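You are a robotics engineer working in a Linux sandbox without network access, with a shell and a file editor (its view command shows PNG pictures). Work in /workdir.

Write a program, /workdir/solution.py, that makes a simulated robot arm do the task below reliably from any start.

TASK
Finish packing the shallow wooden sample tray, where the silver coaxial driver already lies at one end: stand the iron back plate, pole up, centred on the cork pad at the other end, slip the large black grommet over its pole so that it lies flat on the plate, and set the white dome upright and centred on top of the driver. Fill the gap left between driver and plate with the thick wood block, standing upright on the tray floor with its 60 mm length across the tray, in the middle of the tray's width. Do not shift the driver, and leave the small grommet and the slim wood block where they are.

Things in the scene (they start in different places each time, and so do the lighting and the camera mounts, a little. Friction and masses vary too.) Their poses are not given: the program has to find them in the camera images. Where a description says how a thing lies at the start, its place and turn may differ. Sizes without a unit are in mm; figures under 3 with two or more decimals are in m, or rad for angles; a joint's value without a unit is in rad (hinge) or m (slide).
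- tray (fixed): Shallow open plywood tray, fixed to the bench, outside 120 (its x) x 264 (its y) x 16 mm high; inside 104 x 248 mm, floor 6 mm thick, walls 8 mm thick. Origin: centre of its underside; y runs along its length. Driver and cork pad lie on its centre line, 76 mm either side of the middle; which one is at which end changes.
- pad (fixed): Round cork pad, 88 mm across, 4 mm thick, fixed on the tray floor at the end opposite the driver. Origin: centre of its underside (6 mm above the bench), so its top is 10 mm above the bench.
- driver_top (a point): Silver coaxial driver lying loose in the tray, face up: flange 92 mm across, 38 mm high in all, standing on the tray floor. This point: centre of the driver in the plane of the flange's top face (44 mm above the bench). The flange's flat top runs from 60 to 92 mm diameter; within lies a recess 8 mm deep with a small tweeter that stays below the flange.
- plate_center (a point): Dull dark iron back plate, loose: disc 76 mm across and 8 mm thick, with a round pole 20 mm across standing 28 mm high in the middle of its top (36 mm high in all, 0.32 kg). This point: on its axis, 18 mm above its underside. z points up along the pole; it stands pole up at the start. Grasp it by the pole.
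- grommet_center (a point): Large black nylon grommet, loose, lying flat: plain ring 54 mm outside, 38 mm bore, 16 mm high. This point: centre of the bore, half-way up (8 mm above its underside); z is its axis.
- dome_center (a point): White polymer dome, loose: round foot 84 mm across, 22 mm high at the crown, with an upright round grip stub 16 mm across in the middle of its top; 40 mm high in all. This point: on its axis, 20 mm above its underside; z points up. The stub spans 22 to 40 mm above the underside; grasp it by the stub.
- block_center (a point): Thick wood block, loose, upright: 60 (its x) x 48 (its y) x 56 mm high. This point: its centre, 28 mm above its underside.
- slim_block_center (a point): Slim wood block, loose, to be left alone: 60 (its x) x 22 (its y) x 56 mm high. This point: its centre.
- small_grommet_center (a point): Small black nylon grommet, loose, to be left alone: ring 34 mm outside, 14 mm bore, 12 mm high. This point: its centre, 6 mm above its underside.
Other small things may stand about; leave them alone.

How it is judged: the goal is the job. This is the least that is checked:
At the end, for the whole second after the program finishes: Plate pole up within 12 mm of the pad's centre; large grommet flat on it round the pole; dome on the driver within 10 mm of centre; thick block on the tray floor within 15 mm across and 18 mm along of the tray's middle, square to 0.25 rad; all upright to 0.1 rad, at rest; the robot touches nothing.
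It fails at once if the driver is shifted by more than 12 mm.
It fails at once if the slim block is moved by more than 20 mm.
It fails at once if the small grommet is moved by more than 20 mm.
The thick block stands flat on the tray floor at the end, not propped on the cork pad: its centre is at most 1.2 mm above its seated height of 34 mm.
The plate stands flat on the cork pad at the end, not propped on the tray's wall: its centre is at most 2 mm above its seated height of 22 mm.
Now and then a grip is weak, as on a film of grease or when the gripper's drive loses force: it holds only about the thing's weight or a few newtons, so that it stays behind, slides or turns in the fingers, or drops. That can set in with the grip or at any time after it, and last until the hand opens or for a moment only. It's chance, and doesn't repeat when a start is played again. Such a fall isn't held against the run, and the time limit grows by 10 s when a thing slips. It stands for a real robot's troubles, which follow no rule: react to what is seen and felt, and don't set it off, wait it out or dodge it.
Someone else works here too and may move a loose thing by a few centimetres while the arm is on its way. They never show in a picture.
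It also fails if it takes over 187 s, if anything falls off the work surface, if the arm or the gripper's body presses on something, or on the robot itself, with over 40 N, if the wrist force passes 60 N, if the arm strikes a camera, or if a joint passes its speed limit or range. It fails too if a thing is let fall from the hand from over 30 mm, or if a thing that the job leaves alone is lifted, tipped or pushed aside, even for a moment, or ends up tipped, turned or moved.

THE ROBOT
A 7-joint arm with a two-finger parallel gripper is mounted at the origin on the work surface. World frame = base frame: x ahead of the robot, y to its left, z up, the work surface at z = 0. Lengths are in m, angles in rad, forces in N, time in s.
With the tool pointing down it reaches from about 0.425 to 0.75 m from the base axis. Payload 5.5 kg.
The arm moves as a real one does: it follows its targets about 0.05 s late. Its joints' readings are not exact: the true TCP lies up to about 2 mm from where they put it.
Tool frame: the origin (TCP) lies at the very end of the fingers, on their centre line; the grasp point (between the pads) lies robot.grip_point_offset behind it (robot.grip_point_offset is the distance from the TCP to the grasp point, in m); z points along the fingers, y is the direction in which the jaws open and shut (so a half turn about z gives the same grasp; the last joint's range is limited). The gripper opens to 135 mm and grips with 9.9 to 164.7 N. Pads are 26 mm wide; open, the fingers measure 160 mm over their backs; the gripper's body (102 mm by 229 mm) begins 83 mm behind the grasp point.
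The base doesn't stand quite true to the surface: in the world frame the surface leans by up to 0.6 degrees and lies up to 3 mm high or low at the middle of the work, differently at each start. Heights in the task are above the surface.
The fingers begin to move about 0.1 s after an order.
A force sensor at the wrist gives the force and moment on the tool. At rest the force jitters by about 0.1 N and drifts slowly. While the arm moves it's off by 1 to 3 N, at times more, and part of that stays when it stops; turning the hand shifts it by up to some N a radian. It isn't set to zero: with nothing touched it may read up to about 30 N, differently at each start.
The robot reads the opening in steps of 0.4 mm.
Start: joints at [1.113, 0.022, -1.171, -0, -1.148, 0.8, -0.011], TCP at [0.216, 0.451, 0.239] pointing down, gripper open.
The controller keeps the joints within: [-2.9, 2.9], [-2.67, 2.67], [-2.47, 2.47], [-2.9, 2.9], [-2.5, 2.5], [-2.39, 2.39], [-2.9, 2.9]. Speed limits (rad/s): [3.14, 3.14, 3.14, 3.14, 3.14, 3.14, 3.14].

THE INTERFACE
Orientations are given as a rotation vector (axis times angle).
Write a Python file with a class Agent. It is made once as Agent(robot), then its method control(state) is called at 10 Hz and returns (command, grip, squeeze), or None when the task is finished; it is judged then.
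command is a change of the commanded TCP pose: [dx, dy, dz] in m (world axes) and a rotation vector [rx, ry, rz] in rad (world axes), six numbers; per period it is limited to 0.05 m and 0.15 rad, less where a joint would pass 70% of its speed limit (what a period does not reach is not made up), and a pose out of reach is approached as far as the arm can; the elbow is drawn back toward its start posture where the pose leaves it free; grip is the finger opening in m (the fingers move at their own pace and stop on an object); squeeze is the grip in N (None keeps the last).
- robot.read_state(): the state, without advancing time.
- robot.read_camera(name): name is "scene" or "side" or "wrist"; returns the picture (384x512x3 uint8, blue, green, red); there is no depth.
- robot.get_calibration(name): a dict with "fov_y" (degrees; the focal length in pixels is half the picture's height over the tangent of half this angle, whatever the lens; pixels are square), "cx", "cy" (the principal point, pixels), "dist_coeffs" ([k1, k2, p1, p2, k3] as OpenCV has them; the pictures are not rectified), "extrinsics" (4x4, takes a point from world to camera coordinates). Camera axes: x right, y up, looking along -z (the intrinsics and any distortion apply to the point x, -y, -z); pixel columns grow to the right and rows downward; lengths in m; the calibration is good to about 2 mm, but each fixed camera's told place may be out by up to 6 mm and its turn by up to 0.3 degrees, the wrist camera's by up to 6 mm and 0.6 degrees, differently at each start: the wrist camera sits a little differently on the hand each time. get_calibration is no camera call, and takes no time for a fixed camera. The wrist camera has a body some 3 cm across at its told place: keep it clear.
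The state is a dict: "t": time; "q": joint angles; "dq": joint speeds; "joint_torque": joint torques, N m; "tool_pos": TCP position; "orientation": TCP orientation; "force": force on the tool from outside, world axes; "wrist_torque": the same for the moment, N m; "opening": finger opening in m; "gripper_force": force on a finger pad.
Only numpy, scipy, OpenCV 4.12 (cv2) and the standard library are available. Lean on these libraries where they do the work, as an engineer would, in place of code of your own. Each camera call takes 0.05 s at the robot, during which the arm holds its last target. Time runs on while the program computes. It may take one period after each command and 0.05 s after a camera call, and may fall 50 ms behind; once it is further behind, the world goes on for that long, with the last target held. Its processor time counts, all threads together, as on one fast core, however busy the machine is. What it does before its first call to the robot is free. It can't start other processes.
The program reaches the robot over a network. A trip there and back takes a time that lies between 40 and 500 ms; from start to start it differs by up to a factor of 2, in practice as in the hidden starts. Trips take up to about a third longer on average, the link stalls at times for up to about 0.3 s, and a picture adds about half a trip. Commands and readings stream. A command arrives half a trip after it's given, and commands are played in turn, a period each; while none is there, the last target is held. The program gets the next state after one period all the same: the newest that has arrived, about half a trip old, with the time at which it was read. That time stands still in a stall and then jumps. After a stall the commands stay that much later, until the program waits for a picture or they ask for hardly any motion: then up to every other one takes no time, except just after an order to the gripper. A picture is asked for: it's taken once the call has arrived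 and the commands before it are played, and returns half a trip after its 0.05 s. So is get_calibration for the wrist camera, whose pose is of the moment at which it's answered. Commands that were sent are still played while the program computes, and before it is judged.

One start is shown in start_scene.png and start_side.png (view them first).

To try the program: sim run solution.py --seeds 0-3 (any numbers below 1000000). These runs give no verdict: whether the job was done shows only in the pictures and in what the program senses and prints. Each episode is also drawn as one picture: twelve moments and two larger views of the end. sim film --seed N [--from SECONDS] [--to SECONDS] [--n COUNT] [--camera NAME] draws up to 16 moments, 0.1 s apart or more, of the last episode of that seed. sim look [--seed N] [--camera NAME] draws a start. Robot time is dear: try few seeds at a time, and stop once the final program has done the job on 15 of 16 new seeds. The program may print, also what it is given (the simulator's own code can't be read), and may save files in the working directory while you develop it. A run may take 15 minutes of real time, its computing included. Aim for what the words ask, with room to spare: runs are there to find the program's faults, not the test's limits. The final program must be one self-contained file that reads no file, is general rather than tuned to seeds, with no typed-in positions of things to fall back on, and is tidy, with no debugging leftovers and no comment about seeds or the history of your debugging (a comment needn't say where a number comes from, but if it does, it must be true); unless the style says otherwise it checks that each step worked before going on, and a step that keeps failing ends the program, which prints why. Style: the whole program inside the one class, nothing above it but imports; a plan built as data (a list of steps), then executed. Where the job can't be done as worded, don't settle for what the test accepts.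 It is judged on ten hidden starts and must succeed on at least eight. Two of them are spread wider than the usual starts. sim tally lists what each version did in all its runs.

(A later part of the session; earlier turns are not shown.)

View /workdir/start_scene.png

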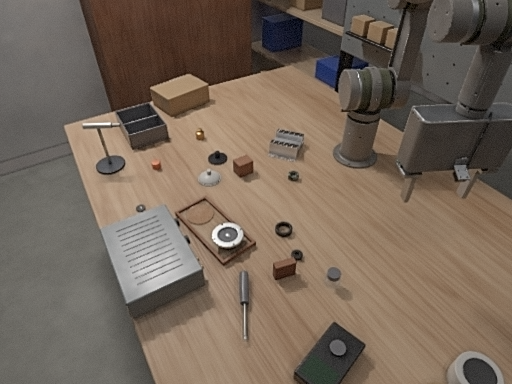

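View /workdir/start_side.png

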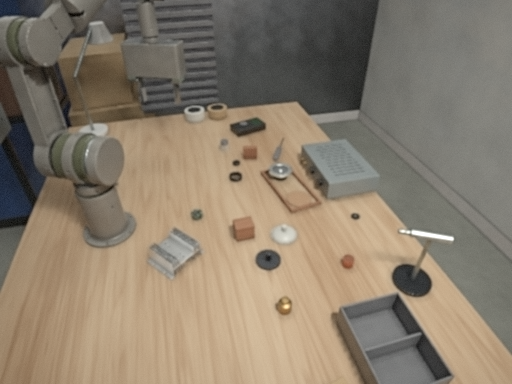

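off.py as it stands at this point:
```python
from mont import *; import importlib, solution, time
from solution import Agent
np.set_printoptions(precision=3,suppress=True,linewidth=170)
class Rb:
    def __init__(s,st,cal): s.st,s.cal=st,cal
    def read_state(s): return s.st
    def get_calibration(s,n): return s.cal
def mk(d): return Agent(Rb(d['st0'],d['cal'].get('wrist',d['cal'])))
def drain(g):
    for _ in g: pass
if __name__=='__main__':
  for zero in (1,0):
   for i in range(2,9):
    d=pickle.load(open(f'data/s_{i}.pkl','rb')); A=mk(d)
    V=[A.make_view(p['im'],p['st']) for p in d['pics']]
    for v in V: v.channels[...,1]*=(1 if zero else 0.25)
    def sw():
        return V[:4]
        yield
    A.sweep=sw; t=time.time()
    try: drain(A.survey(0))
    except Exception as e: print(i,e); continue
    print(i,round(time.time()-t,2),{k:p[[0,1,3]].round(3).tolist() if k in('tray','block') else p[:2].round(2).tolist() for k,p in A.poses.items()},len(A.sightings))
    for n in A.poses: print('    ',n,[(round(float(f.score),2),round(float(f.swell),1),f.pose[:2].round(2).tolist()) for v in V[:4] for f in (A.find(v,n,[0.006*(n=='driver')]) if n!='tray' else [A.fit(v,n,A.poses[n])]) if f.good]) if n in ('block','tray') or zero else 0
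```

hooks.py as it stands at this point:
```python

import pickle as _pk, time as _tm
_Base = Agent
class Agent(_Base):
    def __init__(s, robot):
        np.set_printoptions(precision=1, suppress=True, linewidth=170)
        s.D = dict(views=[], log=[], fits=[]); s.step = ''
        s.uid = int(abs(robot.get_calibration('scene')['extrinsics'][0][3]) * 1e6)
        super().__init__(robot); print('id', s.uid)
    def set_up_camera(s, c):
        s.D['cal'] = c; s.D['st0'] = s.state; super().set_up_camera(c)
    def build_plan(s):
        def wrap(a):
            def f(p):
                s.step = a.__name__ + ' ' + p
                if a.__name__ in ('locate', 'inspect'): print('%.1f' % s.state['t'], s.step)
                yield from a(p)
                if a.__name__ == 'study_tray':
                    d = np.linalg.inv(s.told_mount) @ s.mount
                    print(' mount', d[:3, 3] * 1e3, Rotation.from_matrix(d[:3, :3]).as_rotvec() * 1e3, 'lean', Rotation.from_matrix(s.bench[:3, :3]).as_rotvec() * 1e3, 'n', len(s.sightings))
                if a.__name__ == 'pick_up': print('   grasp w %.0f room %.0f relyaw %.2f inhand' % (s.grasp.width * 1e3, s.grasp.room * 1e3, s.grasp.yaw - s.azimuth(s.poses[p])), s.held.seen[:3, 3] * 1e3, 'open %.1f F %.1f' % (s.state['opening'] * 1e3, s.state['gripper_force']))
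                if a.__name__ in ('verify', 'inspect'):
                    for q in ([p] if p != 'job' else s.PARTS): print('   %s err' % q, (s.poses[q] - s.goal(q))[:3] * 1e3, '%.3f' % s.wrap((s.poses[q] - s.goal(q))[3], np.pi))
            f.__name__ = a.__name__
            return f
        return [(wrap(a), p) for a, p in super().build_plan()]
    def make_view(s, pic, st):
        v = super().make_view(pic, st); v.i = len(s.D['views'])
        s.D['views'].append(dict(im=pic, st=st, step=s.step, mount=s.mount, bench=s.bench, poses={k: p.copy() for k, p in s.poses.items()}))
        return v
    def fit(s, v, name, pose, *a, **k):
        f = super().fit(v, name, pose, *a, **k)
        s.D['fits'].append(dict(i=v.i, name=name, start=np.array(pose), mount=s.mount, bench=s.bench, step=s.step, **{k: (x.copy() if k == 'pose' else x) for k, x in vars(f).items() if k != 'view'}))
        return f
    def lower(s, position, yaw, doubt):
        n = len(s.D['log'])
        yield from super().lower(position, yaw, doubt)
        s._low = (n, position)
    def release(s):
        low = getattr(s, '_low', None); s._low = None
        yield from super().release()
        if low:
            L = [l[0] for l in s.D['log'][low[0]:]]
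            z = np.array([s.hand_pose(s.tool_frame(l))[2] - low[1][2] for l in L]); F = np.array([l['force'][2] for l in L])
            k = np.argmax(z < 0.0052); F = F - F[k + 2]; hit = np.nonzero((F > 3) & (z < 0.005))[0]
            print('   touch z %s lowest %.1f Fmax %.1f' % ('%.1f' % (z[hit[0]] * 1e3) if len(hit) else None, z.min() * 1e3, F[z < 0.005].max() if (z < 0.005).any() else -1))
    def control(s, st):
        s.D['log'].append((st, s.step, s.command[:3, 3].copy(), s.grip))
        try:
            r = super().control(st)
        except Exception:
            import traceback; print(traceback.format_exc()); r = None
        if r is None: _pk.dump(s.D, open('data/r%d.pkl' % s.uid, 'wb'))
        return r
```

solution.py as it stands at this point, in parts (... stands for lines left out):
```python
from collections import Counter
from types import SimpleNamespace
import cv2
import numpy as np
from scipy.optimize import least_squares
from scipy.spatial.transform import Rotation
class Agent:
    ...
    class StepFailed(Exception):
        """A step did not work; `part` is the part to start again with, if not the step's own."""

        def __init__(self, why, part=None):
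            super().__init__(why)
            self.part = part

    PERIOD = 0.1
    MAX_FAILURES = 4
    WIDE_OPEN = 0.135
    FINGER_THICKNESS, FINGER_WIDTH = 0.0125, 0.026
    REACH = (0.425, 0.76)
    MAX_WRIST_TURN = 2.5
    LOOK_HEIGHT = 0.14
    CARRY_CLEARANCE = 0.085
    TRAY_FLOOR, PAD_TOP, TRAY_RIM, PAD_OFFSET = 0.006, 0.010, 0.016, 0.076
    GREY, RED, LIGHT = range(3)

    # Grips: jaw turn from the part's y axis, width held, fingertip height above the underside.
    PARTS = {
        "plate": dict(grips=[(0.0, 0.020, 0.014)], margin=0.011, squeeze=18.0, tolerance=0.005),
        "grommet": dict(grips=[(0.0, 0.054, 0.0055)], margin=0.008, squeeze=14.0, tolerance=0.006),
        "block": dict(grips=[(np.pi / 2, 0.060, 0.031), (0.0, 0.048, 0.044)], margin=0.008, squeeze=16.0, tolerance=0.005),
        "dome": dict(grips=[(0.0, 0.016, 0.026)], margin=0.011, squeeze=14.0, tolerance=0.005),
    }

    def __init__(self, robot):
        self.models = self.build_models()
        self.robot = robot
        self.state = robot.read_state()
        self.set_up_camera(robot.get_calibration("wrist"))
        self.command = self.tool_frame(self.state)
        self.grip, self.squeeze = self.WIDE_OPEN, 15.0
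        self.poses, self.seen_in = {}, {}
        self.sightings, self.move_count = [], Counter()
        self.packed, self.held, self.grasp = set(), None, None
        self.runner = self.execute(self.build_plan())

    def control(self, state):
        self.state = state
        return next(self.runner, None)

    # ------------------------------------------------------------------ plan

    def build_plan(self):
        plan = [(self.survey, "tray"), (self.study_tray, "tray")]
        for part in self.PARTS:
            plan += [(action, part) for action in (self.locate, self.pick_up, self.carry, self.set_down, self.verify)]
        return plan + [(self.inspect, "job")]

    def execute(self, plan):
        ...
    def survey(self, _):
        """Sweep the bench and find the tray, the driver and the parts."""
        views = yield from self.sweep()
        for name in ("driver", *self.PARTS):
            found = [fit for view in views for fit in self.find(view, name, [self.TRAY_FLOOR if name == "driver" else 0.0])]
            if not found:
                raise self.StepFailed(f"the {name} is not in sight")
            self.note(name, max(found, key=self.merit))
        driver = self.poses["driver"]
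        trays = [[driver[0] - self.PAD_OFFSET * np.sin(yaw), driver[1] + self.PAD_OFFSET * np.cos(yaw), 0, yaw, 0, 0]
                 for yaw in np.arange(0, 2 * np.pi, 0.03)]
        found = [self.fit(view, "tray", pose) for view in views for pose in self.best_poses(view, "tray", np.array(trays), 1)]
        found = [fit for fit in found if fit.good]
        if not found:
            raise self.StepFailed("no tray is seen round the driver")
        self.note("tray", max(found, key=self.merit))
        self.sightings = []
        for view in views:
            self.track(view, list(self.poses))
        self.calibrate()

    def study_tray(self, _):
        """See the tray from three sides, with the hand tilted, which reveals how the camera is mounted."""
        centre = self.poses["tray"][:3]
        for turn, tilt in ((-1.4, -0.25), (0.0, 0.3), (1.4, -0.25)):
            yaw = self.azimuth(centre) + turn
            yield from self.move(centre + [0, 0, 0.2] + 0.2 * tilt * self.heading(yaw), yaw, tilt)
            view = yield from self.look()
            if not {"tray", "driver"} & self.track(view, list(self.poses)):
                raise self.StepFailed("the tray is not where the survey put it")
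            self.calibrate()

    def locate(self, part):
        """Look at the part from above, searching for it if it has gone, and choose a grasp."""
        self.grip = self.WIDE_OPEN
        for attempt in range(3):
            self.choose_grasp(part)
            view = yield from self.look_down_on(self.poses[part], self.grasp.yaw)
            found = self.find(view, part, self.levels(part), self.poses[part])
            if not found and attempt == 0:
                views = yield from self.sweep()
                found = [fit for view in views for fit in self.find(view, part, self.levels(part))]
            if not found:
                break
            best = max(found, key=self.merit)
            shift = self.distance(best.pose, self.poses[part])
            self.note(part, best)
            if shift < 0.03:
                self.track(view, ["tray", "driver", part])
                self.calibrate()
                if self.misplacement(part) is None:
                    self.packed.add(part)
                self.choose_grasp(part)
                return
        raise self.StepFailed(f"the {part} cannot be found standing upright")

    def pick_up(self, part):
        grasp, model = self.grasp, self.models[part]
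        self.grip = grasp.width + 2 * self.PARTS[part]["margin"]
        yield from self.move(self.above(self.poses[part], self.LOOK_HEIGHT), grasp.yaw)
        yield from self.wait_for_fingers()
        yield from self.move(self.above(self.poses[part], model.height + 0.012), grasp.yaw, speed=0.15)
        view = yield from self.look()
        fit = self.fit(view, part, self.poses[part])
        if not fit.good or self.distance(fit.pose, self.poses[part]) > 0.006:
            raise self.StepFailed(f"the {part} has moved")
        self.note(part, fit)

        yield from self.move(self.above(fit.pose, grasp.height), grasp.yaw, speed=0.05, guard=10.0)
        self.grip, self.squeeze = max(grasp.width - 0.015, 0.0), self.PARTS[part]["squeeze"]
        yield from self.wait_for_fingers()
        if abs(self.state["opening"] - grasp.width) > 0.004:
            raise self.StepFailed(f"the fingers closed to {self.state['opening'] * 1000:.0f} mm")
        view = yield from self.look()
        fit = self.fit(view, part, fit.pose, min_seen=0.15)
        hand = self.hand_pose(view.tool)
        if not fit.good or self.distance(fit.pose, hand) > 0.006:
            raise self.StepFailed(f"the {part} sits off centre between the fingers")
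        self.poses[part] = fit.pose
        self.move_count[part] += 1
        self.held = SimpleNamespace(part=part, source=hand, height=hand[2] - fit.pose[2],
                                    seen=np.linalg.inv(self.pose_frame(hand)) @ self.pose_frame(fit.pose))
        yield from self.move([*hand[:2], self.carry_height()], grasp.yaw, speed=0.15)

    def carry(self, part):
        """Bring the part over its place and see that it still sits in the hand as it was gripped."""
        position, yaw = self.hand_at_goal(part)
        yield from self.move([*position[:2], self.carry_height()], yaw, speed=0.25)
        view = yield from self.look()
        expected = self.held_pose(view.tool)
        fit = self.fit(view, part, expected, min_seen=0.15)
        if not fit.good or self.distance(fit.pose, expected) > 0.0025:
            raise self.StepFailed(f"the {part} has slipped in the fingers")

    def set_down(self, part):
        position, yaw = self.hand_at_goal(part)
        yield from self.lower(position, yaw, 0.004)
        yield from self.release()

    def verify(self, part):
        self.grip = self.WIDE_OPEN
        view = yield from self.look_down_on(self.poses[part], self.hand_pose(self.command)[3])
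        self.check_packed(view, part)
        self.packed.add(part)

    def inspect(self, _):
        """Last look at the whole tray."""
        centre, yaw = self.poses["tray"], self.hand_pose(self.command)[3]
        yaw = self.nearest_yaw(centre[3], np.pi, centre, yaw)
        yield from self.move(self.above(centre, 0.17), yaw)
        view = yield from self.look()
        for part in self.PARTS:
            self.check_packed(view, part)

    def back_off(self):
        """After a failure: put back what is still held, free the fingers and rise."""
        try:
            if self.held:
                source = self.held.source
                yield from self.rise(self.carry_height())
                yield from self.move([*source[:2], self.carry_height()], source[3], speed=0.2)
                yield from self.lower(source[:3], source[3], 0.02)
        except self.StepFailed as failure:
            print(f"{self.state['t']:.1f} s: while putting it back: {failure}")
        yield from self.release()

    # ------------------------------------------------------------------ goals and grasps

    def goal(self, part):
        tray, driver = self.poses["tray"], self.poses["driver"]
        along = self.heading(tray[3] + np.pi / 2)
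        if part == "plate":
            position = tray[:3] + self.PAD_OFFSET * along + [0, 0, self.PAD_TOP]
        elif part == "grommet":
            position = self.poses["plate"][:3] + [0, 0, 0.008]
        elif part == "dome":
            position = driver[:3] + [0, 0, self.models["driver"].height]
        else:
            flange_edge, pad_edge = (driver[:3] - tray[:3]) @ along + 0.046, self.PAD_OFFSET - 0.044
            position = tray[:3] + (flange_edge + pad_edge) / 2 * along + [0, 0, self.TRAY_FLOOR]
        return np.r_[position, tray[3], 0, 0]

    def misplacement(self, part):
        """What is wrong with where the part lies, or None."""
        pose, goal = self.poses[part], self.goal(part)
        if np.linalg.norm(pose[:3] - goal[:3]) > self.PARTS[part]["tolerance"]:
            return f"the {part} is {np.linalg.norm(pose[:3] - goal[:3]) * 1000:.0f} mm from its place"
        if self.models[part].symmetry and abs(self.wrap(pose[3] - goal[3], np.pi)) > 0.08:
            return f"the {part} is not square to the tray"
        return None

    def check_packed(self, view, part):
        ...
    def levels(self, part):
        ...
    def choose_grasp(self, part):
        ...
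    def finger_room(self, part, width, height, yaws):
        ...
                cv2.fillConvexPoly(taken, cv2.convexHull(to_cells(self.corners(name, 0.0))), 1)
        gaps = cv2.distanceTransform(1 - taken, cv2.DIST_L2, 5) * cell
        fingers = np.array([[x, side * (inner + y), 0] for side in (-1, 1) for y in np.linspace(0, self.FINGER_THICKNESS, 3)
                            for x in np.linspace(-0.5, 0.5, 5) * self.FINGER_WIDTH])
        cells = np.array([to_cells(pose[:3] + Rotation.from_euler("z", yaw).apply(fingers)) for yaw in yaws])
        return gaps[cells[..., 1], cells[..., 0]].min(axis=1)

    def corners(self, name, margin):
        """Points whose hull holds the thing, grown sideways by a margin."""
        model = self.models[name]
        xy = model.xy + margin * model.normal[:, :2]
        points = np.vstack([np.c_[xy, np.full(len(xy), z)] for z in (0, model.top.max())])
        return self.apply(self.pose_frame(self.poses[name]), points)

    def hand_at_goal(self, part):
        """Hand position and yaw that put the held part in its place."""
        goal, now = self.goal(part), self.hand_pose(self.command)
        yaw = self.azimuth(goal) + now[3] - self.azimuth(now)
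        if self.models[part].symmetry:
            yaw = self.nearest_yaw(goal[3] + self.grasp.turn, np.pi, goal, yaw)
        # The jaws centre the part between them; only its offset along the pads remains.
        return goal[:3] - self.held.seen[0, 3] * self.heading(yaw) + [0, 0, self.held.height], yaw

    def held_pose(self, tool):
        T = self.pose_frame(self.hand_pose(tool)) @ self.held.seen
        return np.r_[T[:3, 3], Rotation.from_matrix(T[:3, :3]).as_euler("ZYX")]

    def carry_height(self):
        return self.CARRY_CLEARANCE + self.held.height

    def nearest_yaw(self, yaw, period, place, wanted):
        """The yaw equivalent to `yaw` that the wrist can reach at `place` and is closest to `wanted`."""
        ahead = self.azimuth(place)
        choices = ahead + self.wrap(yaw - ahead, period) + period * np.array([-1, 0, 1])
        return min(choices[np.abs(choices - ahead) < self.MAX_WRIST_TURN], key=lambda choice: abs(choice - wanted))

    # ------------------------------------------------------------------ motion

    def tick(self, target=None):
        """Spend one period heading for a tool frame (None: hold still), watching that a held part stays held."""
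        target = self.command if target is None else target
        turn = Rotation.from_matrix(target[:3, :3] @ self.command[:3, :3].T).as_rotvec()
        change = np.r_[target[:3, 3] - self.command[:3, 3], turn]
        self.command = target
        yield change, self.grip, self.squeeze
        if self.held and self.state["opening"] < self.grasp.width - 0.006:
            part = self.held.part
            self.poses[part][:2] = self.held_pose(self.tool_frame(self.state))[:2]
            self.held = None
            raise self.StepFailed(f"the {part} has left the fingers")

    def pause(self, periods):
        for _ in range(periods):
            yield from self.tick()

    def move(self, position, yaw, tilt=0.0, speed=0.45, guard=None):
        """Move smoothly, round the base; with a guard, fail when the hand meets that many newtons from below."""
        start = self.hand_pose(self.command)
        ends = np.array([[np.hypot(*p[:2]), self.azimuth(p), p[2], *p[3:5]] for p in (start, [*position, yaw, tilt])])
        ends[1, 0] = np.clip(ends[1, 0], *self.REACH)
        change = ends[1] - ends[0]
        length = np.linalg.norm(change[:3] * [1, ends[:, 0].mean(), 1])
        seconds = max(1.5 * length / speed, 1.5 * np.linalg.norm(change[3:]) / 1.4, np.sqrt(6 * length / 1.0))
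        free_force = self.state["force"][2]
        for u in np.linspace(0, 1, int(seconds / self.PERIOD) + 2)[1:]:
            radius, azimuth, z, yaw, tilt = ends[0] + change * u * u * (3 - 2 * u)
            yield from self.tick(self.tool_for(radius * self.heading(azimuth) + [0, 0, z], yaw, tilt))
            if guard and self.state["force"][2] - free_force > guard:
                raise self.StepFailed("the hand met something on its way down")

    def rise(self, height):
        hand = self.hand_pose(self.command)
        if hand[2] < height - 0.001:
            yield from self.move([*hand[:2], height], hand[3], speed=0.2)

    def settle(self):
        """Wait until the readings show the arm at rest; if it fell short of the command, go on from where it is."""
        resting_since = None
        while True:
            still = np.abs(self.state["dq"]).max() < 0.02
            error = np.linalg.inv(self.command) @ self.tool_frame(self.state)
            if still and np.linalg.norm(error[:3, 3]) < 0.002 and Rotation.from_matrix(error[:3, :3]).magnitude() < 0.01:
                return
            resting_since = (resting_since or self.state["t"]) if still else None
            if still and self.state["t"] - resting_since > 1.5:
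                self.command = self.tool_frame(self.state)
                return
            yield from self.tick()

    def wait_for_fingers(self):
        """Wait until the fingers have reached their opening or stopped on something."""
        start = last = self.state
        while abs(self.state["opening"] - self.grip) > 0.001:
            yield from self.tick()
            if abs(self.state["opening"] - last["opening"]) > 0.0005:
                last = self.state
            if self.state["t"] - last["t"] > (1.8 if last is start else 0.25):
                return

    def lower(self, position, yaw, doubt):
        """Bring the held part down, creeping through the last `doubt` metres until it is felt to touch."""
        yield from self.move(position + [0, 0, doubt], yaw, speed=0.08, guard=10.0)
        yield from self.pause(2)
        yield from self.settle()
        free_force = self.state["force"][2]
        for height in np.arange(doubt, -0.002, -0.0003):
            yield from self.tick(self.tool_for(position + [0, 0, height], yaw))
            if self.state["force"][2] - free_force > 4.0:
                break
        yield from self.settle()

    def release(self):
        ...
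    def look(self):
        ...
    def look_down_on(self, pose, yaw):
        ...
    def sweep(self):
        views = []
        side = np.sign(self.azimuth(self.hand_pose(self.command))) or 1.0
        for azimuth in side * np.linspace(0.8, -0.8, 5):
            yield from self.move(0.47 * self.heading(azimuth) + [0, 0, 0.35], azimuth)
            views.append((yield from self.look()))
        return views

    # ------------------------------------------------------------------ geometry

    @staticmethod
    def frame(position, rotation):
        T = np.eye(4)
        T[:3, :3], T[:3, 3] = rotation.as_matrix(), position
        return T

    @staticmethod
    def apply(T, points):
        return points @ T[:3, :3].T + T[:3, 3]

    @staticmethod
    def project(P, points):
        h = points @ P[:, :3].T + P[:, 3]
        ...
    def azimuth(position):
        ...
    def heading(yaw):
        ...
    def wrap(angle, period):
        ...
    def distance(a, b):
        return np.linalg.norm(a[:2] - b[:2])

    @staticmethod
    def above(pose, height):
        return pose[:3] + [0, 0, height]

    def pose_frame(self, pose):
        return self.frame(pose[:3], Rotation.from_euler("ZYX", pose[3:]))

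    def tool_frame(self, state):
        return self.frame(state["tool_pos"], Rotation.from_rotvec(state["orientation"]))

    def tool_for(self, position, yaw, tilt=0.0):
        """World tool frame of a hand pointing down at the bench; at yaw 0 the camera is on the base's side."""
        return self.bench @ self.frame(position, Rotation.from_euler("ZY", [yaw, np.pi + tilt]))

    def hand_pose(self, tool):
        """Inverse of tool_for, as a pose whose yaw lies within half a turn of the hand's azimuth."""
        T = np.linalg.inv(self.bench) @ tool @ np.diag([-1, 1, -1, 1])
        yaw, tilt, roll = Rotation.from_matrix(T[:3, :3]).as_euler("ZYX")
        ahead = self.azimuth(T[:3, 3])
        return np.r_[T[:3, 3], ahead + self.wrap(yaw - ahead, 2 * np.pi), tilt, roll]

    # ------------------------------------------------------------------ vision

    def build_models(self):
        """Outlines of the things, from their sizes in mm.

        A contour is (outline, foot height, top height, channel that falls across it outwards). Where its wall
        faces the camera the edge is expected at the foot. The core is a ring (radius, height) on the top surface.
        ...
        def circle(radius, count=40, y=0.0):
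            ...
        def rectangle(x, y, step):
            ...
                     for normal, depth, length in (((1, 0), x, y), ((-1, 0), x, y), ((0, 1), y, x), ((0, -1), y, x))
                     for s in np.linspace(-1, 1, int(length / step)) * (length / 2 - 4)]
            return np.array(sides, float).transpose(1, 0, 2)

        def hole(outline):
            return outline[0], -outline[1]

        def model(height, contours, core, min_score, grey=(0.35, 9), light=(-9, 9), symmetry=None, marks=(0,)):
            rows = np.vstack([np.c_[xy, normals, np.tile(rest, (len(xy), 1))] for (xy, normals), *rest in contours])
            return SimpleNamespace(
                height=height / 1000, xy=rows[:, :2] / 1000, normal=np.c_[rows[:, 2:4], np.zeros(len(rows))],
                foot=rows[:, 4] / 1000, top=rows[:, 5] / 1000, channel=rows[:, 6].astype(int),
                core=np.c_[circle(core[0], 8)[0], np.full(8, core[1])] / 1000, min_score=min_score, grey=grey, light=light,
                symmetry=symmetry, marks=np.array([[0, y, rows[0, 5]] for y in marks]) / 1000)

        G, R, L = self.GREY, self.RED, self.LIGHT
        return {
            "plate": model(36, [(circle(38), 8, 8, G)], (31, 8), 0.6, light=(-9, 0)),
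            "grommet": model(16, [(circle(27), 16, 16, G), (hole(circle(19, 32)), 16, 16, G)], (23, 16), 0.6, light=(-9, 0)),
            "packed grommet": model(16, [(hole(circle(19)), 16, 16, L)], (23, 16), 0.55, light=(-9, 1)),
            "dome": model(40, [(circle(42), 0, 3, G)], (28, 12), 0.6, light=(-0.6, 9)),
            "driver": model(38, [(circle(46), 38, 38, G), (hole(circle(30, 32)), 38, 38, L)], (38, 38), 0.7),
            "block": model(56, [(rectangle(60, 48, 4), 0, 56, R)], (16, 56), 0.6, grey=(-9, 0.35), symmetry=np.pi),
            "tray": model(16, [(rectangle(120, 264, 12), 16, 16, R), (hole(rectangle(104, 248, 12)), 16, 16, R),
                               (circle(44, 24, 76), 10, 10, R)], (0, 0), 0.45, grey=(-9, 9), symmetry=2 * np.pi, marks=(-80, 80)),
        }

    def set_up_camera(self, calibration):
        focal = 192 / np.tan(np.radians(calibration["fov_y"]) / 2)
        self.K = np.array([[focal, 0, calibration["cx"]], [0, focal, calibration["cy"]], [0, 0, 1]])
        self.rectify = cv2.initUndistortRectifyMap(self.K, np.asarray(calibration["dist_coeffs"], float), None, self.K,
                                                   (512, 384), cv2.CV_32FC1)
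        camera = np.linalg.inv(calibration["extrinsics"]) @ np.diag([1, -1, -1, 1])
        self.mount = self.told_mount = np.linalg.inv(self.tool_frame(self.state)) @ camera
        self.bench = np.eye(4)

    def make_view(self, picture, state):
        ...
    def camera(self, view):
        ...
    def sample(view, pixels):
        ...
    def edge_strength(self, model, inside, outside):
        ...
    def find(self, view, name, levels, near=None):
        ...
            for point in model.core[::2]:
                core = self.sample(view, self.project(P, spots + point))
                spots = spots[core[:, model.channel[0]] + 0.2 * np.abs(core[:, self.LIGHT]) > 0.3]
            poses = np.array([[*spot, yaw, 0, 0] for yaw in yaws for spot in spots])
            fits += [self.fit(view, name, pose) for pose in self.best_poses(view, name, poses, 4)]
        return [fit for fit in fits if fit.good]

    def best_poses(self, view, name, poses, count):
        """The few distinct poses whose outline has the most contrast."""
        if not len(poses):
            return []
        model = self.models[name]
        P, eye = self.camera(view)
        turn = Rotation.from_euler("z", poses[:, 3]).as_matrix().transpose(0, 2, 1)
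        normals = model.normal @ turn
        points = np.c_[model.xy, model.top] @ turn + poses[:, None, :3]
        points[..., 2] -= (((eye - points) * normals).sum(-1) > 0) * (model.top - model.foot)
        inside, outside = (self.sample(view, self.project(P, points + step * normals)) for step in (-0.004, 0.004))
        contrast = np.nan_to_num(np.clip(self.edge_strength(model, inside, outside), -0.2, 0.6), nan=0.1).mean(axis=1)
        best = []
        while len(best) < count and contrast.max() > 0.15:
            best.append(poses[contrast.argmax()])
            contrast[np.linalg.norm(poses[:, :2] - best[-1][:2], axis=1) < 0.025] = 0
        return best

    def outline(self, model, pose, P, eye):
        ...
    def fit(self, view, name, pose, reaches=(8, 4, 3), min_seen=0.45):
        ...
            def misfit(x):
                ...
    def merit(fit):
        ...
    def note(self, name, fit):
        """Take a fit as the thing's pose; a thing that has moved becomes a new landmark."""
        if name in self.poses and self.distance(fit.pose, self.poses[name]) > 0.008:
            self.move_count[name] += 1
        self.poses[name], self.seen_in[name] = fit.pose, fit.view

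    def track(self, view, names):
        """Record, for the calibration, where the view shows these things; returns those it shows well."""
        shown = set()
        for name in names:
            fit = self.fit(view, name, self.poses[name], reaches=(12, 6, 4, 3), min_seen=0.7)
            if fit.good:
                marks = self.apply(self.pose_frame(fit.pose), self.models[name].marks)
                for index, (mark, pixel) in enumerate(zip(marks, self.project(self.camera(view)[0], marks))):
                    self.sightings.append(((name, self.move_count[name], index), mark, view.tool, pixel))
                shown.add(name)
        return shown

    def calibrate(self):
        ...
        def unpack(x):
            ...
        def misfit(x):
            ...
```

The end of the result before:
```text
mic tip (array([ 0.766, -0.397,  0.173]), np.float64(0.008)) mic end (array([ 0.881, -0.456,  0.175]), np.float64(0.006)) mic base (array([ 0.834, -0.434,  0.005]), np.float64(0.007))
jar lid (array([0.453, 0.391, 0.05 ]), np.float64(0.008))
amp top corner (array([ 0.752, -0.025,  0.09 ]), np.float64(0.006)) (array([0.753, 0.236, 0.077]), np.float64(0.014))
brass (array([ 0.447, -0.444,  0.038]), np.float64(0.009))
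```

```bash
cd /workdir; python3 - <<'E'
s=open('solution.py').read()
def rep(a,b):
    global s
    assert s.count(a)==1,(s.count(a),a)
    s=s.replace(a,b)
def between(a,b,new):
    global s
    i=s.index(a); j=s.index(b,i); s=s[:i]+new+s[j:]

between('    PERIOD = 0.1','    def control(','''    PERIOD = 0.1
    MAX_FAILURES = 5
    WIDE_OPEN = 0.135
    SQUEEZE = 14.0  # light enough that a part pressed on its seat slides rather than overloads the wrist
    FINGER_THICKNESS, FINGER_WIDTH = 0.0125, 0.026
    BODY_HALF_SIZE = np.array([0.051, 0.115])
    REACH, SURVEYED_RADIUS = (0.40, 0.77), 0.81
    MAX_WRIST_TURN = 2.5
    LOOK_HEIGHT = 0.14
    LOOSE_THINGS_HEIGHT = 0.06
    TRAY_FLOOR, PAD_TOP, TRAY_RIM, PAD_OFFSET = 0.006, 0.010, 0.016, 0.076
    GREY, RED, LIGHT = range(3)

    # The parts in packing order, each with the distance from its place that is accepted.
    PARTS = {"plate": 0.005, "grommet": 0.008, "block": 0.005, "dome": 0.005}

    # Jaw turn from the part's y axis, width held, fingertip height above the part's underside,
    # play on each side of the open fingers, and a penalty (in metres of room) on the second choices.
    GRIPS = {
        "plate": [(0.0, 0.020, 0.014, 0.011, 0.0), (0.0, 0.020, 0.028, 0.011, 0.009)],
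        "grommet": [(0.0, 0.054, 0.0055, 0.008, 0.0), (0.0, 0.054, 0.0055, 0.004, 0.003)],
        "block": [(np.pi / 2, 0.060, 0.031, 0.008, 0.0), (np.pi / 2, 0.060, 0.031, 0.004, 0.003), (0.0, 0.048, 0.044, 0.005, 0.009)],
        "dome": [(0.0, 0.016, 0.026, 0.011, 0.0)],
    }

    def __init__(self, robot):
        self.models = self.build_models()
        self.robot = robot
        self.state = robot.read_state()
        self.set_up_camera(robot.get_calibration("wrist"))
        self.command, self.opening = self.tool_frame(self.state), self.WIDE_OPEN
        self.poses, self.last_fit = {}, {}
        self.sightings, self.move_count = [], Counter()
        self.handled, self.packed = set(), set()
        self.grasp = self.held = None
        self.runner = self.execute(self.build_plan())

''')
rep('(self.locate, self.pick_up, self.carry, self.set_down, self.verify)','(self.locate, self.approach, self.grip, self.carry, self.set_down, self.verify)')
rep('''            found = [fit for view in views for fit in self.find(view, name, [self.TRAY_FLOOR if name == "driver" else 0.0])]
''','''            found = [fit for view in views for fit in self.find([view], name, self.TRAY_FLOOR if name == "driver" else 0.0)]
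''')
rep('''        found = [self.fit(view, "tray", pose) for view''','''        found = [self.fit([view], "tray", pose) for view''')
between('    def study_tray(','    # ------------------------------------------------------------------ goals','''    def study_tray(self, _):
        """See the tray from three sides with the hand tilted, which reveals how the camera is mounted."""
        centre = self.poses["tray"][:3]
        for turn, tilt in ((-1.4, 0.22), (0.0, -0.3), (1.4, 0.22)):
            yaw = self.azimuth(centre) + turn
            yield from self.move([*centre + [0, 0, 0.2] + 0.2 * tilt * self.heading(yaw), yaw, tilt, 0])
            view = yield from self.look()
            if not {"tray", "driver"} & self.track(view, list(self.poses)):
                raise self.StepFailed("the tray is not where the survey put it")
            self.calibrate()

    def locate(self, part):
        """Look at the part from above, searching for it if it has gone, and choose a grasp."""
        swept = False
        for _ in range(4):
            expected = self.poses[part]
            self.choose_grasp(part)
            view = yield from self.look_down_on(expected, self.grasp.yaw)
            if part in self.handled:
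                if self.packing_fault(view, part) is None:
                    self.packed.add(part)
                    return
                found = yield from self.find_fallen(view, part, expected)
            else:
                found = self.find([view], part, 0.0, expected)
            if found:
                self.note(part, max(found, key=self.merit))
                if self.distance(self.poses[part], expected) < 0.03:
                    break
            elif not swept:
                swept, views = True, (yield from self.sweep())
                found = [fit for view in views for level in (0.0, 0.02) for fit in self.find([view], part, level)]
                if found:
                    self.note(part, max(found, key=self.merit))
            if not found:
                raise self.StepFailed(f"the {part} is nowhere seen the right way up")
        else:
            raise self.StepFailed(f"the {part} does not stay where it is seen")
        if part not in self.handled:
            self.track(view, ["tray", "driver", part])
            self.calibrate()
        self.choose_grasp(part)
        if self.grasp.room < 0.002:
            raise self.StepFailed(f"there is no room for the fingers round the {part}")

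    def approach(self, part):
        """Stop just above the part for a last look, then bring the open fingers down round it."""
        grasp, pose = self.grasp, self.poses[part]
        self.opening = grasp.width + 2 * grasp.play
        yield from self.move([*pose[:2], self.LOOK_HEIGHT, grasp.yaw, 0, 0])
        yield from self.wait_for_fingers()
        yield from self.move(self.hand_on(pose, self.models[part].height + 0.012, grasp.yaw), speed=0.15)
        view = yield from self.look()
        fit = self.fit([view], self.last_fit[part].name, pose, min_seen=0.3)
        if not fit.good or self.distance(fit.pose, pose) > 0.006:
            raise self.StepFailed(f"the {part} has moved")
        self.note(part, fit)
        yield from self.move(self.hand_on(fit.pose, grasp.height, grasp.yaw), speed=0.05, guard=10.0)

    def grip(self, part):
        """Close the fingers, note how the part sits between them, and lift it."""
        grasp = self.grasp
        self.handled.add(part)
        self.opening = max(grasp.width - 0.015, 0.0)
        yield from self.wait_for_fingers()
        view = yield from self.look()
        if abs(self.state["opening"] - grasp.width) > 0.004:
            raise self.StepFailed(f"the fingers closed to {self.state['opening'] * 1000:.0f} mm")
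        if self.state["gripper_force"] < self.SQUEEZE / 2:
            raise self.StepFailed(f"the grip is weak ({self.state['gripper_force']:.1f} N)")
        fit = self.fit([view], self.last_fit[part].name, self.poses[part], min_seen=0.15)
        hand = self.hand_pose(view.tool)
        if not fit.good or self.distance(fit.pose, self.poses[part]) > 0.006:
            raise self.StepFailed(f"the {part} sits off centre between the fingers")
        self.held = SimpleNamespace(part=part, source=hand, in_hand=np.linalg.inv(self.pose_frame(hand)) @ self.pose_frame(fit.pose))
        yield from self.rise(self.carry_height())

    def carry(self, part):
        """Bring the part over its place and see that it still sits in the hand as it was gripped."""
        hand = self.hand_at_goal(part)
        yield from self.move([*hand[:2], self.carry_height(), *hand[3:]], speed=0.25)
        view = yield from self.look()
        expected = self.held_pose(view.tool)
        fits = [self.fit([view], name, expected, min_seen=0.15, lenience=0.15) for name in self.looks(part)]
        if not any(fit.good and self.distance(fit.pose, expected) < 0.0025 for fit in fits):
            raise self.StepFailed(f"the {part} has slipped in the fingers")

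    def set_down(self, part):
        yield from self.lower(self.hand_at_goal(part), speed=0.04)
        yield from self.release()

    def verify(self, part):
        view = yield from self.look_down_on(self.poses[part], self.hand_pose(self.command)[3])
        fault = self.packing_fault(view, part)
        if fault:
            raise self.StepFailed(fault)
        self.packed.add(part)

    def inspect(self, _):
        """Last look at the whole tray."""
        tray = self.poses["tray"]
        yaw = self.nearest_yaw(tray[3], tray, self.hand_pose(self.command)[3])
        yield from self.move([*tray[:2], 0.17, yaw, 0, 0])
        view = yield from self.look()
        for part in self.PARTS:
            fault = self.packing_fault(view, part)
            if fault:
                raise self.StepFailed(fault, part)

    def back_off(self):
        """After a failure: put back what is still held, free the fingers and rise."""
        try:
            if self.held:
                source = self.held.source
                yield from self.rise(self.carry_height())
                yield from self.move([*source[:2], self.carry_height(), *source[3:]], speed=0.25)
                yield from self.lower(source, speed=0.01)
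        except self.StepFailed as failure:
            print(f"{self.state['t']:.1f} s: while putting it back: {failure}")
        yield from self.release()

''')
between('    def misplacement(','    def corners(','''    def packing_fault(self, view, part):
        """What the view shows to be wrong with a part that should be in its place, or None."""
        for support in {"driver", "plate"} & (self.packed | {"driver"}) - {part}:
            fit = self.fit([view], support, self.poses[support], min_seen=0.7)
            if fit.good and self.distance(fit.pose, self.poses[support]) > 0.002:
                self.note(support, fit)
        goal = self.goal(part)
        fit = self.fit([view], self.looks(part)[-1], goal)
        if not fit.good:
            return f"the {part} is not seen in its place"
        self.note(part, fit)
        if self.distance(fit.pose, goal) > self.PARTS[part]:
            return f"the {part} is {self.distance(fit.pose, goal) * 1000:.0f} mm from its place"
        if abs(fit.pose[3] - goal[3]) > 0.08:
            return f"the {part} is not square to the tray"
        return None

    def choose_grasp(self, part):
        """Pick the grip and hand yaw that leave the fingers room, keep the body over surveyed ground and need little turning."""
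        pose, now = self.poses[part], self.hand_pose(self.command)
        ahead, axis = self.azimuth(pose), self.pose_frame(pose)[:3, 2]
        unturned = ahead + now[3] - self.azimuth(now)
        options = []
        for turn, width, height, play, penalty in self.GRIPS[part]:
            if self.models[part].symmetry:
                yaws = [self.nearest_yaw(pose[3] + turn, pose, unturned)]
            else:
                yaws = ahead + np.linspace(-1.6, 1.6, 17)
            for yaw, room in zip(yaws, self.finger_room(part, width / 2 + play, height, yaws)):
                overhang = np.hypot(*pose[:2]) + np.abs(self.heading(yaw - ahead)[:2]) @ self.BODY_HALF_SIZE - self.SURVEYED_RADIUS
                side_tilt = abs(axis @ self.heading(yaw + np.pi / 2))
                cost = (penalty - min(room, 0.012) + 0.4 * max(overhang, 0) + 0.02 * side_tilt
                        + 0.0004 * abs(yaw - unturned) + 0.0008 * abs(yaw - ahead))
                options.append(SimpleNamespace(cost=cost, room=room, yaw=yaw, turn=turn, width=width, height=height, play=play))
        self.grasp = min(options, key=lambda option: (option.room < 0.002, option.cost))

    def finger_room(self, part, half_opening, height, yaws):
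        """For each hand yaw, the gap between the open fingers and anything else that stands near the part."""
        pose, view = self.poses[part], self.last_fit[part].view
        cell, size = 0.002, 120
        origin = pose[:2] - cell * size / 2

        def cells(points):
            return np.round((points[..., :2] - origin) / cell).astype(np.int32)

        P, _ = self.camera(view)
        channels = np.nan_to_num(cv2.blur(view.channels, (3, 3)))
        things = ((channels[..., self.GREY] > 0.45) | (np.abs(channels[..., self.RED]) > 0.45)).astype(np.uint8)
        cv2.fillConvexPoly(things, cv2.convexHull(self.project(P, self.corners(part, 0.005)).astype(np.int32)), 0)
        things = cv2.morphologyEx(things, cv2.MORPH_OPEN, np.ones((5, 5), np.uint8))
        cells_to_pixels = P @ np.array([[cell, 0, origin[0]], [0, cell, origin[1]], [0, 0, 0], [0, 0, 1]])
        taken = cv2.warpPerspective(things, cells_to_pixels, (size, size), flags=cv2.INTER_NEAREST | cv2.WARP_INVERSE_MAP)

        # In and round the tray, what is known of heights replaces the picture.
        tips = pose[2] + height - 0.002
        cv2.fillConvexPoly(taken, cv2.convexHull(cells(self.corners("tray", 0.008))), 0)
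        if tips < self.TRAY_RIM:
            cv2.polylines(taken, [cv2.convexHull(cells(self.corners("tray", -0.004)))], True, 1, 4)
        for name in self.poses.keys() - {part, "tray"}:
            if self.poses[name][2] + self.models[name].top.max() > tips:
                cv2.fillConvexPoly(taken, cv2.convexHull(cells(self.corners(name, 0.0))), 1)

        gaps = cv2.distanceTransform(1 - taken, cv2.DIST_L2, 5) * cell
        fingers = np.array([[x, side * (half_opening + y), 0] for side in (-1, 1) for y in np.linspace(0, self.FINGER_THICKNESS, 3)
                            for x in np.linspace(-0.5, 0.5, 5) * self.FINGER_WIDTH])
        spots = np.array([cells(self.apply(self.pose_frame(self.hand_on(pose, height, yaw)), fingers)) for yaw in yaws])
        return gaps[spots[..., 1], spots[..., 0]].min(axis=1)

''')
between('    def corners(','    def settle(','''    def corners(self, name, margin):
        """Points whose hull holds the thing's body, grown sideways by a margin."""
        model = self.models[name]
        xy = model.xy + margin * model.normal[:, :2]
        points = np.vstack([np.c_[xy, np.full(len(xy), z)] for z in (0, model.top.max())])
        return self.apply(self.pose_frame(self.poses[name]), points)

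    def hand_on(self, pose, height, yaw):
        """Hand pose on a thing's axis, `height` above its underside."""
        T = self.pose_frame(pose) @ self.frame([0, 0, height], Rotation.from_euler("z", yaw - pose[3]))
        return self.frame_pose(T, yaw)

    def hand_at_goal(self, part):
        """Hand pose that puts the held part in its place."""
        goal, now = self.goal(part), self.hand_pose(self.command)
        yaw = self.azimuth(goal)
        if self.models[part].symmetry:
            yaw = self.nearest_yaw(goal[3] + self.grasp.turn, goal, yaw + now[3] - self.azimuth(now))
        # The jaws centre the part between them; only its offsets along the pads remain.
        forward, _, down = self.held.in_hand[:3, 3]
        return np.r_[goal[:3] - forward * self.heading(yaw) - [0, 0, down], yaw, 0, 0]

    def held_pose(self, tool):
        return self.frame_pose(self.pose_frame(self.hand_pose(tool)) @ self.held.in_hand, 0.0)

    def carry_height(self):
        tops = [pose[2] + self.models[name].height for name, pose in self.poses.items() if name != self.held.part]
        return max(self.LOOSE_THINGS_HEIGHT, self.poses[self.held.part][2], *tops) + 0.015 + self.grasp.height

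    def nearest_yaw(self, yaw, place, wanted):
        """Of `yaw` and its half turns, the one that the wrist can reach at `place` and is closest to `wanted`."""
        ahead = self.azimuth(place)
        choices = ahead + self.wrap(yaw - ahead, np.pi) + np.pi * np.array([-1, 0, 1])
        return min(choices[np.abs(choices - ahead) < self.MAX_WRIST_TURN], key=lambda choice: abs(choice - wanted))

    # ------------------------------------------------------------------ motion

    def tick(self, hand=None):
        """Spend one period heading for a hand pose (None: hold still), watching that a held part stays held."""
        target = self.command if hand is None else self.bench @ self.pose_frame(hand) @ self.HAND_TO_TOOL
        turn = Rotation.from_matrix(target[:3, :3] @ self.command[:3, :3].T).as_rotvec()
        change = np.r_[target[:3, 3] - self.command[:3, 3], turn]
        self.command = target
        yield change, self.opening, self.SQUEEZE
        if self.held and self.state["opening"] < self.grasp.width - 0.004:
            part, self.held = self.held.part, None
            self.poses[part][:2] = self.hand_pose(self.tool_frame(self.state))[:2]
            raise self.StepFailed(f"the {part} has left the fingers")

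    def pause(self, periods):
        for _ in range(periods):
            yield from self.tick()

    def move(self, hand, speed=0.45, guard=None):
        """Move smoothly, round the base; with a guard, fail when the hand meets that many newtons from below."""
        ends = np.array([[np.hypot(*p[:2]), self.azimuth(p), *p[2:]] for p in (self.hand_pose(self.command), hand)])
        ends[1, 0] = np.clip(ends[1, 0], *self.REACH)
        change = ends[1] - ends[0]
        length = np.linalg.norm(change[:3] * [1, ends[:, 0].mean(), 1])
        turn = np.linalg.norm(change[3:] * [1, 2, 2])
        seconds = max(1.5 * length / speed, 1.5 * turn / 1.4, np.sqrt(6 * length))
        free_force = self.state["force"][2]
        for u in np.linspace(0, 1, int(seconds / self.PERIOD) + 2)[1:]:
            radius, azimuth, *rest = ends[0] + change * u * u * (3 - 2 * u)
            yield from self.tick(np.r_[radius * self.heading(azimuth)[:2], rest])
            if guard and self.state["force"][2] - free_force > guard:
                raise self.StepFailed("the hand met something on its way down")

    def rise(self, height):
        hand = self.hand_pose(self.command)
        if hand[2] < height - 0.001:
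            yield from self.move([*hand[:2], height, *hand[3:]], speed=0.2)

    def creep(self, distance):
        """Sink slowly from rest; returns whether something was felt underneath."""
        yield from self.pause(2)
        yield from self.settle()
        hand, free_force = self.hand_pose(self.command), self.state["force"][2]
        for _ in np.arange(0, distance, 0.0003):
            hand[2] -= 0.0003
            yield from self.tick(hand)
            if self.state["force"][2] - free_force > 5.0:
                return True
        return False

''')
between('    def lower(','    # ------------------------------------------------------------------ geometry','''    def lower(self, hand, speed):
        """Bring the held part down until it is felt to touch, or should by then.

        The readings come late, so the fingertips creep past the height at which they would strike the part
        if it had just dropped onto its seat.
        """
        up = np.array([0, 0, 1, 0, 0, 0])
        overlap = self.models[self.held.part].height - self.grasp.height
        yield from self.move(hand + (overlap + 0.0015) * up, speed=0.1, guard=10.0)
        if (yield from self.creep(0.0035)):
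            raise self.StepFailed("the hand met something on its way down")
        yield from self.move(hand + 0.0025 * up, speed=speed, guard=10.0)
        yield from self.creep(0.0045)
        yield from self.settle()

    def release(self):
        """Open the fingers just clear of what they hold and rise."""
        if self.held:
            self.poses[self.held.part], self.held = self.held_pose(self.command), None
        if self.grasp:
            self.opening = max(self.opening, self.grasp.width + 2 * self.grasp.play)
            yield from self.wait_for_fingers()
        yield from self.rise(self.LOOK_HEIGHT)

    def look(self):
        yield from self.pause(2)
        picture = self.robot.read_camera("wrist")
        self.state = self.robot.read_state()
        yield from self.settle()
        return self.make_view(picture, self.state)

    def look_down_on(self, pose, yaw):
        self.opening = self.WIDE_OPEN
        yield from self.move([*pose[:2], self.LOOK_HEIGHT, yaw, 0, 0])
        yield from self.wait_for_fingers()
        return (yield from self.look())

    def sweep(self):
        views = []
        side = np.sign(self.azimuth(self.hand_pose(self.command))) or 1.0
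        for azimuth in side * np.linspace(0.8, -0.8, 5):
            yield from self.move([*0.47 * self.heading(azimuth)[:2], 0.35, azimuth, 0, 0])
            views.append((yield from self.look()))
        return views

    def find_fallen(self, view, part, near):
        """A part that has been handled may lie on anything: find its height and tilt with a second view."""
        yaw = self.hand_pose(self.command)[3]
        second = yield from self.look_down_on(near, yaw - np.copysign(1.6, yaw - self.azimuth(near)))
        found = [fit for name in self.looks(part) for level in np.arange(0.003, 0.065, 0.014)
                 for fit in self.find([view, second], name, level, near)]
        return [fit for fit in found if fit.pose[2] > -0.004 and np.hypot(*fit.pose[4:]) < 0.5]

''')
between('    @staticmethod\n    def above(','    # ------------------------------------------------------------------ vision','''    def pose_frame(self, pose):
        return self.frame(pose[:3], Rotation.from_euler("ZYX", pose[3:]))

    def frame_pose(self, T, near_yaw):
        yaw, pitch, roll = Rotation.from_matrix(T[:3, :3]).as_euler("ZYX")
        return np.r_[T[:3, 3], near_yaw + self.wrap(yaw - near_yaw, 2 * np.pi), pitch, roll]

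    def tool_frame(self, state):
        return self.frame(state["tool_pos"], Rotation.from_rotvec(state["orientation"]))

    def hand_pose(self, tool):
        """Pose of the hand in the bench frame; at a yaw equal to its azimuth the camera is on the base's side."""
        T = np.linalg.inv(self.bench) @ tool @ self.HAND_TO_TOOL
        return self.frame_pose(T, self.azimuth(T[:3, 3]))

''')
rep('''    REACH, SURV''','''    HAND_TO_TOOL = np.diag([-1.0, 1.0, -1.0, 1.0])  # the hand frame has z up the fingers, like the things it grips
    REACH, SURV''')
rep('self.grip) > 0.001','self.opening) > 0.001')
rep('''            "driver": model(''','''            "packed dome": model(40, [(hole(circle(39.5)), 3, 3, L), (circle(8, 16), 40, 40, L)], (28, 12), 0.5, light=(-0.6, 9)),
            "driver": model(''')
rep('''    def set_up_camera(''','''    def looks(self, part):
        """Models of a part: on the bench and, if that differs, against a support of its own colour."""
        return [name for name in (part, f"packed {part}") if name in self.models]

    def set_up_camera(''')
between('    def find(','    def best_poses(','''    def find(self, views, name, level, near=None):
        """Good fits of a thing standing at about that level, anywhere in the first view or near a pose."""
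        model = self.models[name]
        P, eye = self.camera(views[0])
        centre, radius = (eye, 0.45) if near is None else (near, 0.12)
        axis = np.arange(-radius, radius, 0.004)
        spots = np.array(np.meshgrid(centre[0] + axis, centre[1] + axis, [level])).reshape(3, -1).T
        for point in model.core[::2]:
            grey, red, light = self.sample(views[0], self.project(P, spots + point)).T
            spots = spots[((red if model.symmetry else grey) + 0.2 * np.abs(light) > 0.3) & (grey < model.grey[1] + 0.2)]
        yaws = np.arange(0, model.symmetry, np.pi / 12) if model.symmetry else [0.0]
        poses = np.array([[*spot, yaw, 0, 0] for yaw in yaws for spot in spots])
        reaches = (8, 4, 3) if len(views) == 1 else (12, 8, 5, 3)
        fits = [self.fit(views, name, pose, reaches) for pose in self.best_poses(views[0], name, poses, 4 // len(views))]
        return [fit for fit in fits if fit.good]

''')
between('    def fit(','    @staticmethod\n    def merit','''    def edges(self, view, model, pose, reach):
        """Search across each outline point, `reach` pixels either way, for the strongest edge."""
        P, eye = self.camera(view)
        points, pixels, outward = self.outline(model, pose, P, eye)
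        offsets = np.arange(-reach - 1.5, reach + 1.6, 0.5)[:, None]
        profile = self.sample(view, pixels + offsets[..., None] * outward)
        strength, offsets = self.edge_strength(model, profile[:-6], profile[6:]), offsets[3:-3]
        seen = np.isfinite(strength).all(axis=0)
        strength = np.nan_to_num(strength)
        top = strength.max(axis=0)
        peak = np.maximum(strength - 0.75 * top, 0) * (np.abs(offsets - offsets[strength.argmax(axis=0), 0]) < 2)
        found = pixels + ((offsets * peak).sum(axis=0) / (peak.sum(axis=0) + 1e-9))[:, None] * outward
        used = seen & (top > model.faintest)
        return SimpleNamespace(P=P, points=points[used], pixels=found[used], outward=outward[used], seen=seen)

    def fit(self, views, name, pose, reaches=(8, 4, 3), min_seen=0.45, lenience=0.0):
        """Pull a thing's outline, which blur may swell or shrink, onto the edges near it.

        One view gives the thing's place and turn; two give its height and tilt as well.
        """
        model, stereo = self.models[name], len(views) > 1
        spread = np.array([0.02, 0.02, 0.02 * stereo, 0.3 * bool(model.symmetry), 0.1 * stereo, 0.1 * stereo])
        free = np.diag(spread)[spread > 0]
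        x = np.zeros(len(free) + 1)
        for reach in reaches:
            matches = [self.edges(view, model, pose + x[:-1] @ free, reach) for view in views]
            if min(len(match.points) for match in matches) < 8:
                return SimpleNamespace(good=False)

            def misfit(x):
                T = self.pose_frame(pose + x[:-1] @ free)
                gaps = [((m.pixels - self.project(m.P @ T, m.points)) * m.outward).sum(axis=1) for m in matches]
                return np.r_[np.concatenate(gaps) - x[-1], 0.5 * x[:-1], x[-1]]

            solved = least_squares(misfit, x, loss="cauchy", f_scale=reach / 4, max_nfev=8, xtol=1e-3, ftol=1e-3)
            x = solved.x
        pose, swell, seen = pose + x[:-1] @ free, x[-1], np.array([match.seen for match in matches])
        score = np.exp(-0.5 * (solved.fun[:-len(x)] / 1.2) ** 2).sum() / seen.sum()
        core = self.sample(views[0], self.project(matches[0].P @ self.pose_frame(pose), model.core))
        grey, _, light = np.nanmedian(core, axis=0) if np.isfinite(core).any() else np.full(3, np.nan)
        good = (score > model.min_score - lenience and seen.mean() > min_seen and abs(swell) < 2.4
                and model.grey[0] < grey < model.grey[1] and model.light[0] < light < model.light[1])
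        return SimpleNamespace(good=good, name=name, pose=pose, view=views[0], score=score, seen=seen.mean(), swell=swell, light=light, grey=grey)

''')
rep('grey=(0.35, 9), light=(-9, 9), symmetry=None','grey=(0.35, 9), light=(-9, 9), faintest=0.1, symmetry=None')
rep('grey=grey, light=light,\n','grey=grey, light=light,\n                faintest=faintest,')
s=s.replace('faintest=faintest,                symmetry','faintest=faintest, symmetry')
rep('0.5, light=(-0.6, 9))','0.5, light=(-0.6, 9), faintest=0.04)')
rep('self.poses[name]) > 0.008:','self.poses[name]) > 0.004:')
rep('self.poses[name], self.seen_in[name] = fit.pose, fit.view','self.poses[name], self.last_fit[name] = fit.pose, fit')
rep('self.fit(view, name, self.poses[name], reaches','self.fit([view], name, self.poses[name], reaches')
open('solution.py','w').write(s)

s=open('hooks.py').read()
rep("a.__name__ == 'pick_up'","a.__name__ == 'grip'")
rep("s.held.seen[:3, 3]","s.held.in_hand[:3, 3]")
rep("s.D['fits'].append(dict(i=v.i, name=name,","s.D['fits'].append(dict(i=v[0].i, nv=len(v), **({} if hasattr(f,'name') else dict(name=name)),")
rep("def lower(s, position, yaw, doubt):","def lower(s, position, speed):")
rep("super().lower(position, yaw, doubt)","super().lower(position, speed)")
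rep("k = np.argmax(z < 0.0052); F = F - F[k + 2]","k = np.argmax(z < 0.0035); F = F - F[k]")
rep("s.grip))","s.opening))")
open('hooks.py','w').write(s)
E
cat > t4.py <<'E'
from off import *
d=pickle.load(open('data/run1.pkl','rb')); A=mk(d)
for R in (39,39.5,40,40.5):
  m=A.models['packed dome']; m.xy[:40]*=R/1000/np.linalg.norm(m.xy[0])
  for i in (26,27,28,32,36,37,38,44):
    r=d['views'][i]; A.mount,A.bench,A.poses=r['mount'],r['bench'],r['poses']; v=A.make_view(r['im'],r['st'])
    p=[f for f in d['fits'] if f['i']==i and f['name']=='dome' and 'pose' in f]; p=A.goal('dome') if i>=37 else max(p,key=lambda f:f['score'])['pose']
    f=A.fit([v],'packed dome',p,min_seen=0.1); print(R,i,f.good,(f.pose-p)[:2]*1e3,round(f.score,2),round(f.swell,1),round(f.seen,2))
E
python3 t4.py
```

```text
39 26 True [-0.623  0.355] 0.6 -0.4 1.0
39 27 True [-1.187  0.452] 0.73 -0.2 0.77
39 28 True [-0.616  0.468] 0.7 -1.3 0.61
39 32 True [-1.364  0.249] 0.67 -0.0 0.59
39 36 True [-1.414  0.246] 0.67 -0.1 0.59
39 37 True [-2.     0.781] 0.72 -0.5 1.0
39 38 True [-0.654  0.919] 0.7 -0.7 1.0
39 44 True [-0.346  0.175] 0.7 -0.5 1.0
39.5 26 False [-0.296  3.083] 0.46 -2.6 1.0
39.5 27 True [-0.91   0.525] 0.72 0.1 0.77
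39.5 28 True [-0.626  0.488] 0.69 -0.4 0.61
39.5 32 True [-0.348  0.355] 0.71 -0.5 0.59
39.5 36 True [-0.456  0.397] 0.71 -0.5 0.59
39.5 37 True [-2.032  0.862] 0.73 0.0 1.0
39.5 38 True [-0.673  1.023] 0.69 -0.2 1.0
39.5 44 True [-0.342  0.262] 0.69 -0.1 1.0
40 26 True [-1.294  3.277] 0.52 -2.3 1.0
40 27 True [-0.652  0.575] 0.66 0.6 0.77
40 28 True [-0.591  0.481] 0.7 0.5 0.62
40 32 True [-0.402  0.408] 0.71 0.3 0.61
40 36 True [-0.544  0.424] 0.71 0.4 0.61
40 37 True [-2.092  1.032] 0.67 0.5 1.0
40 38 True [-0.664  1.184] 0.68 0.4 1.0
40 44 True [-0.243  0.284] 0.65 0.4 1.0
40.5 26 True [-2.06   2.902] 0.52 -1.9 1.0
40.5 27 True [-0.356  0.592] 0.6 1.0 0.77
40.5 28 True [-0.49   0.427] 0.7 1.3 0.61
40.5 32 True [-0.408  0.398] 0.7 1.3 0.61
40.5 36 True [-0.527  0.428] 0.71 1.3 0.61
40.5 37 True [-2.07   1.234] 0.62 1.0 1.0
40.5 38 True [-0.638  1.333] 0.63 0.9 1.0
40.5 44 True [-0.066  0.28 ] 0.58 1.0 1.0
```

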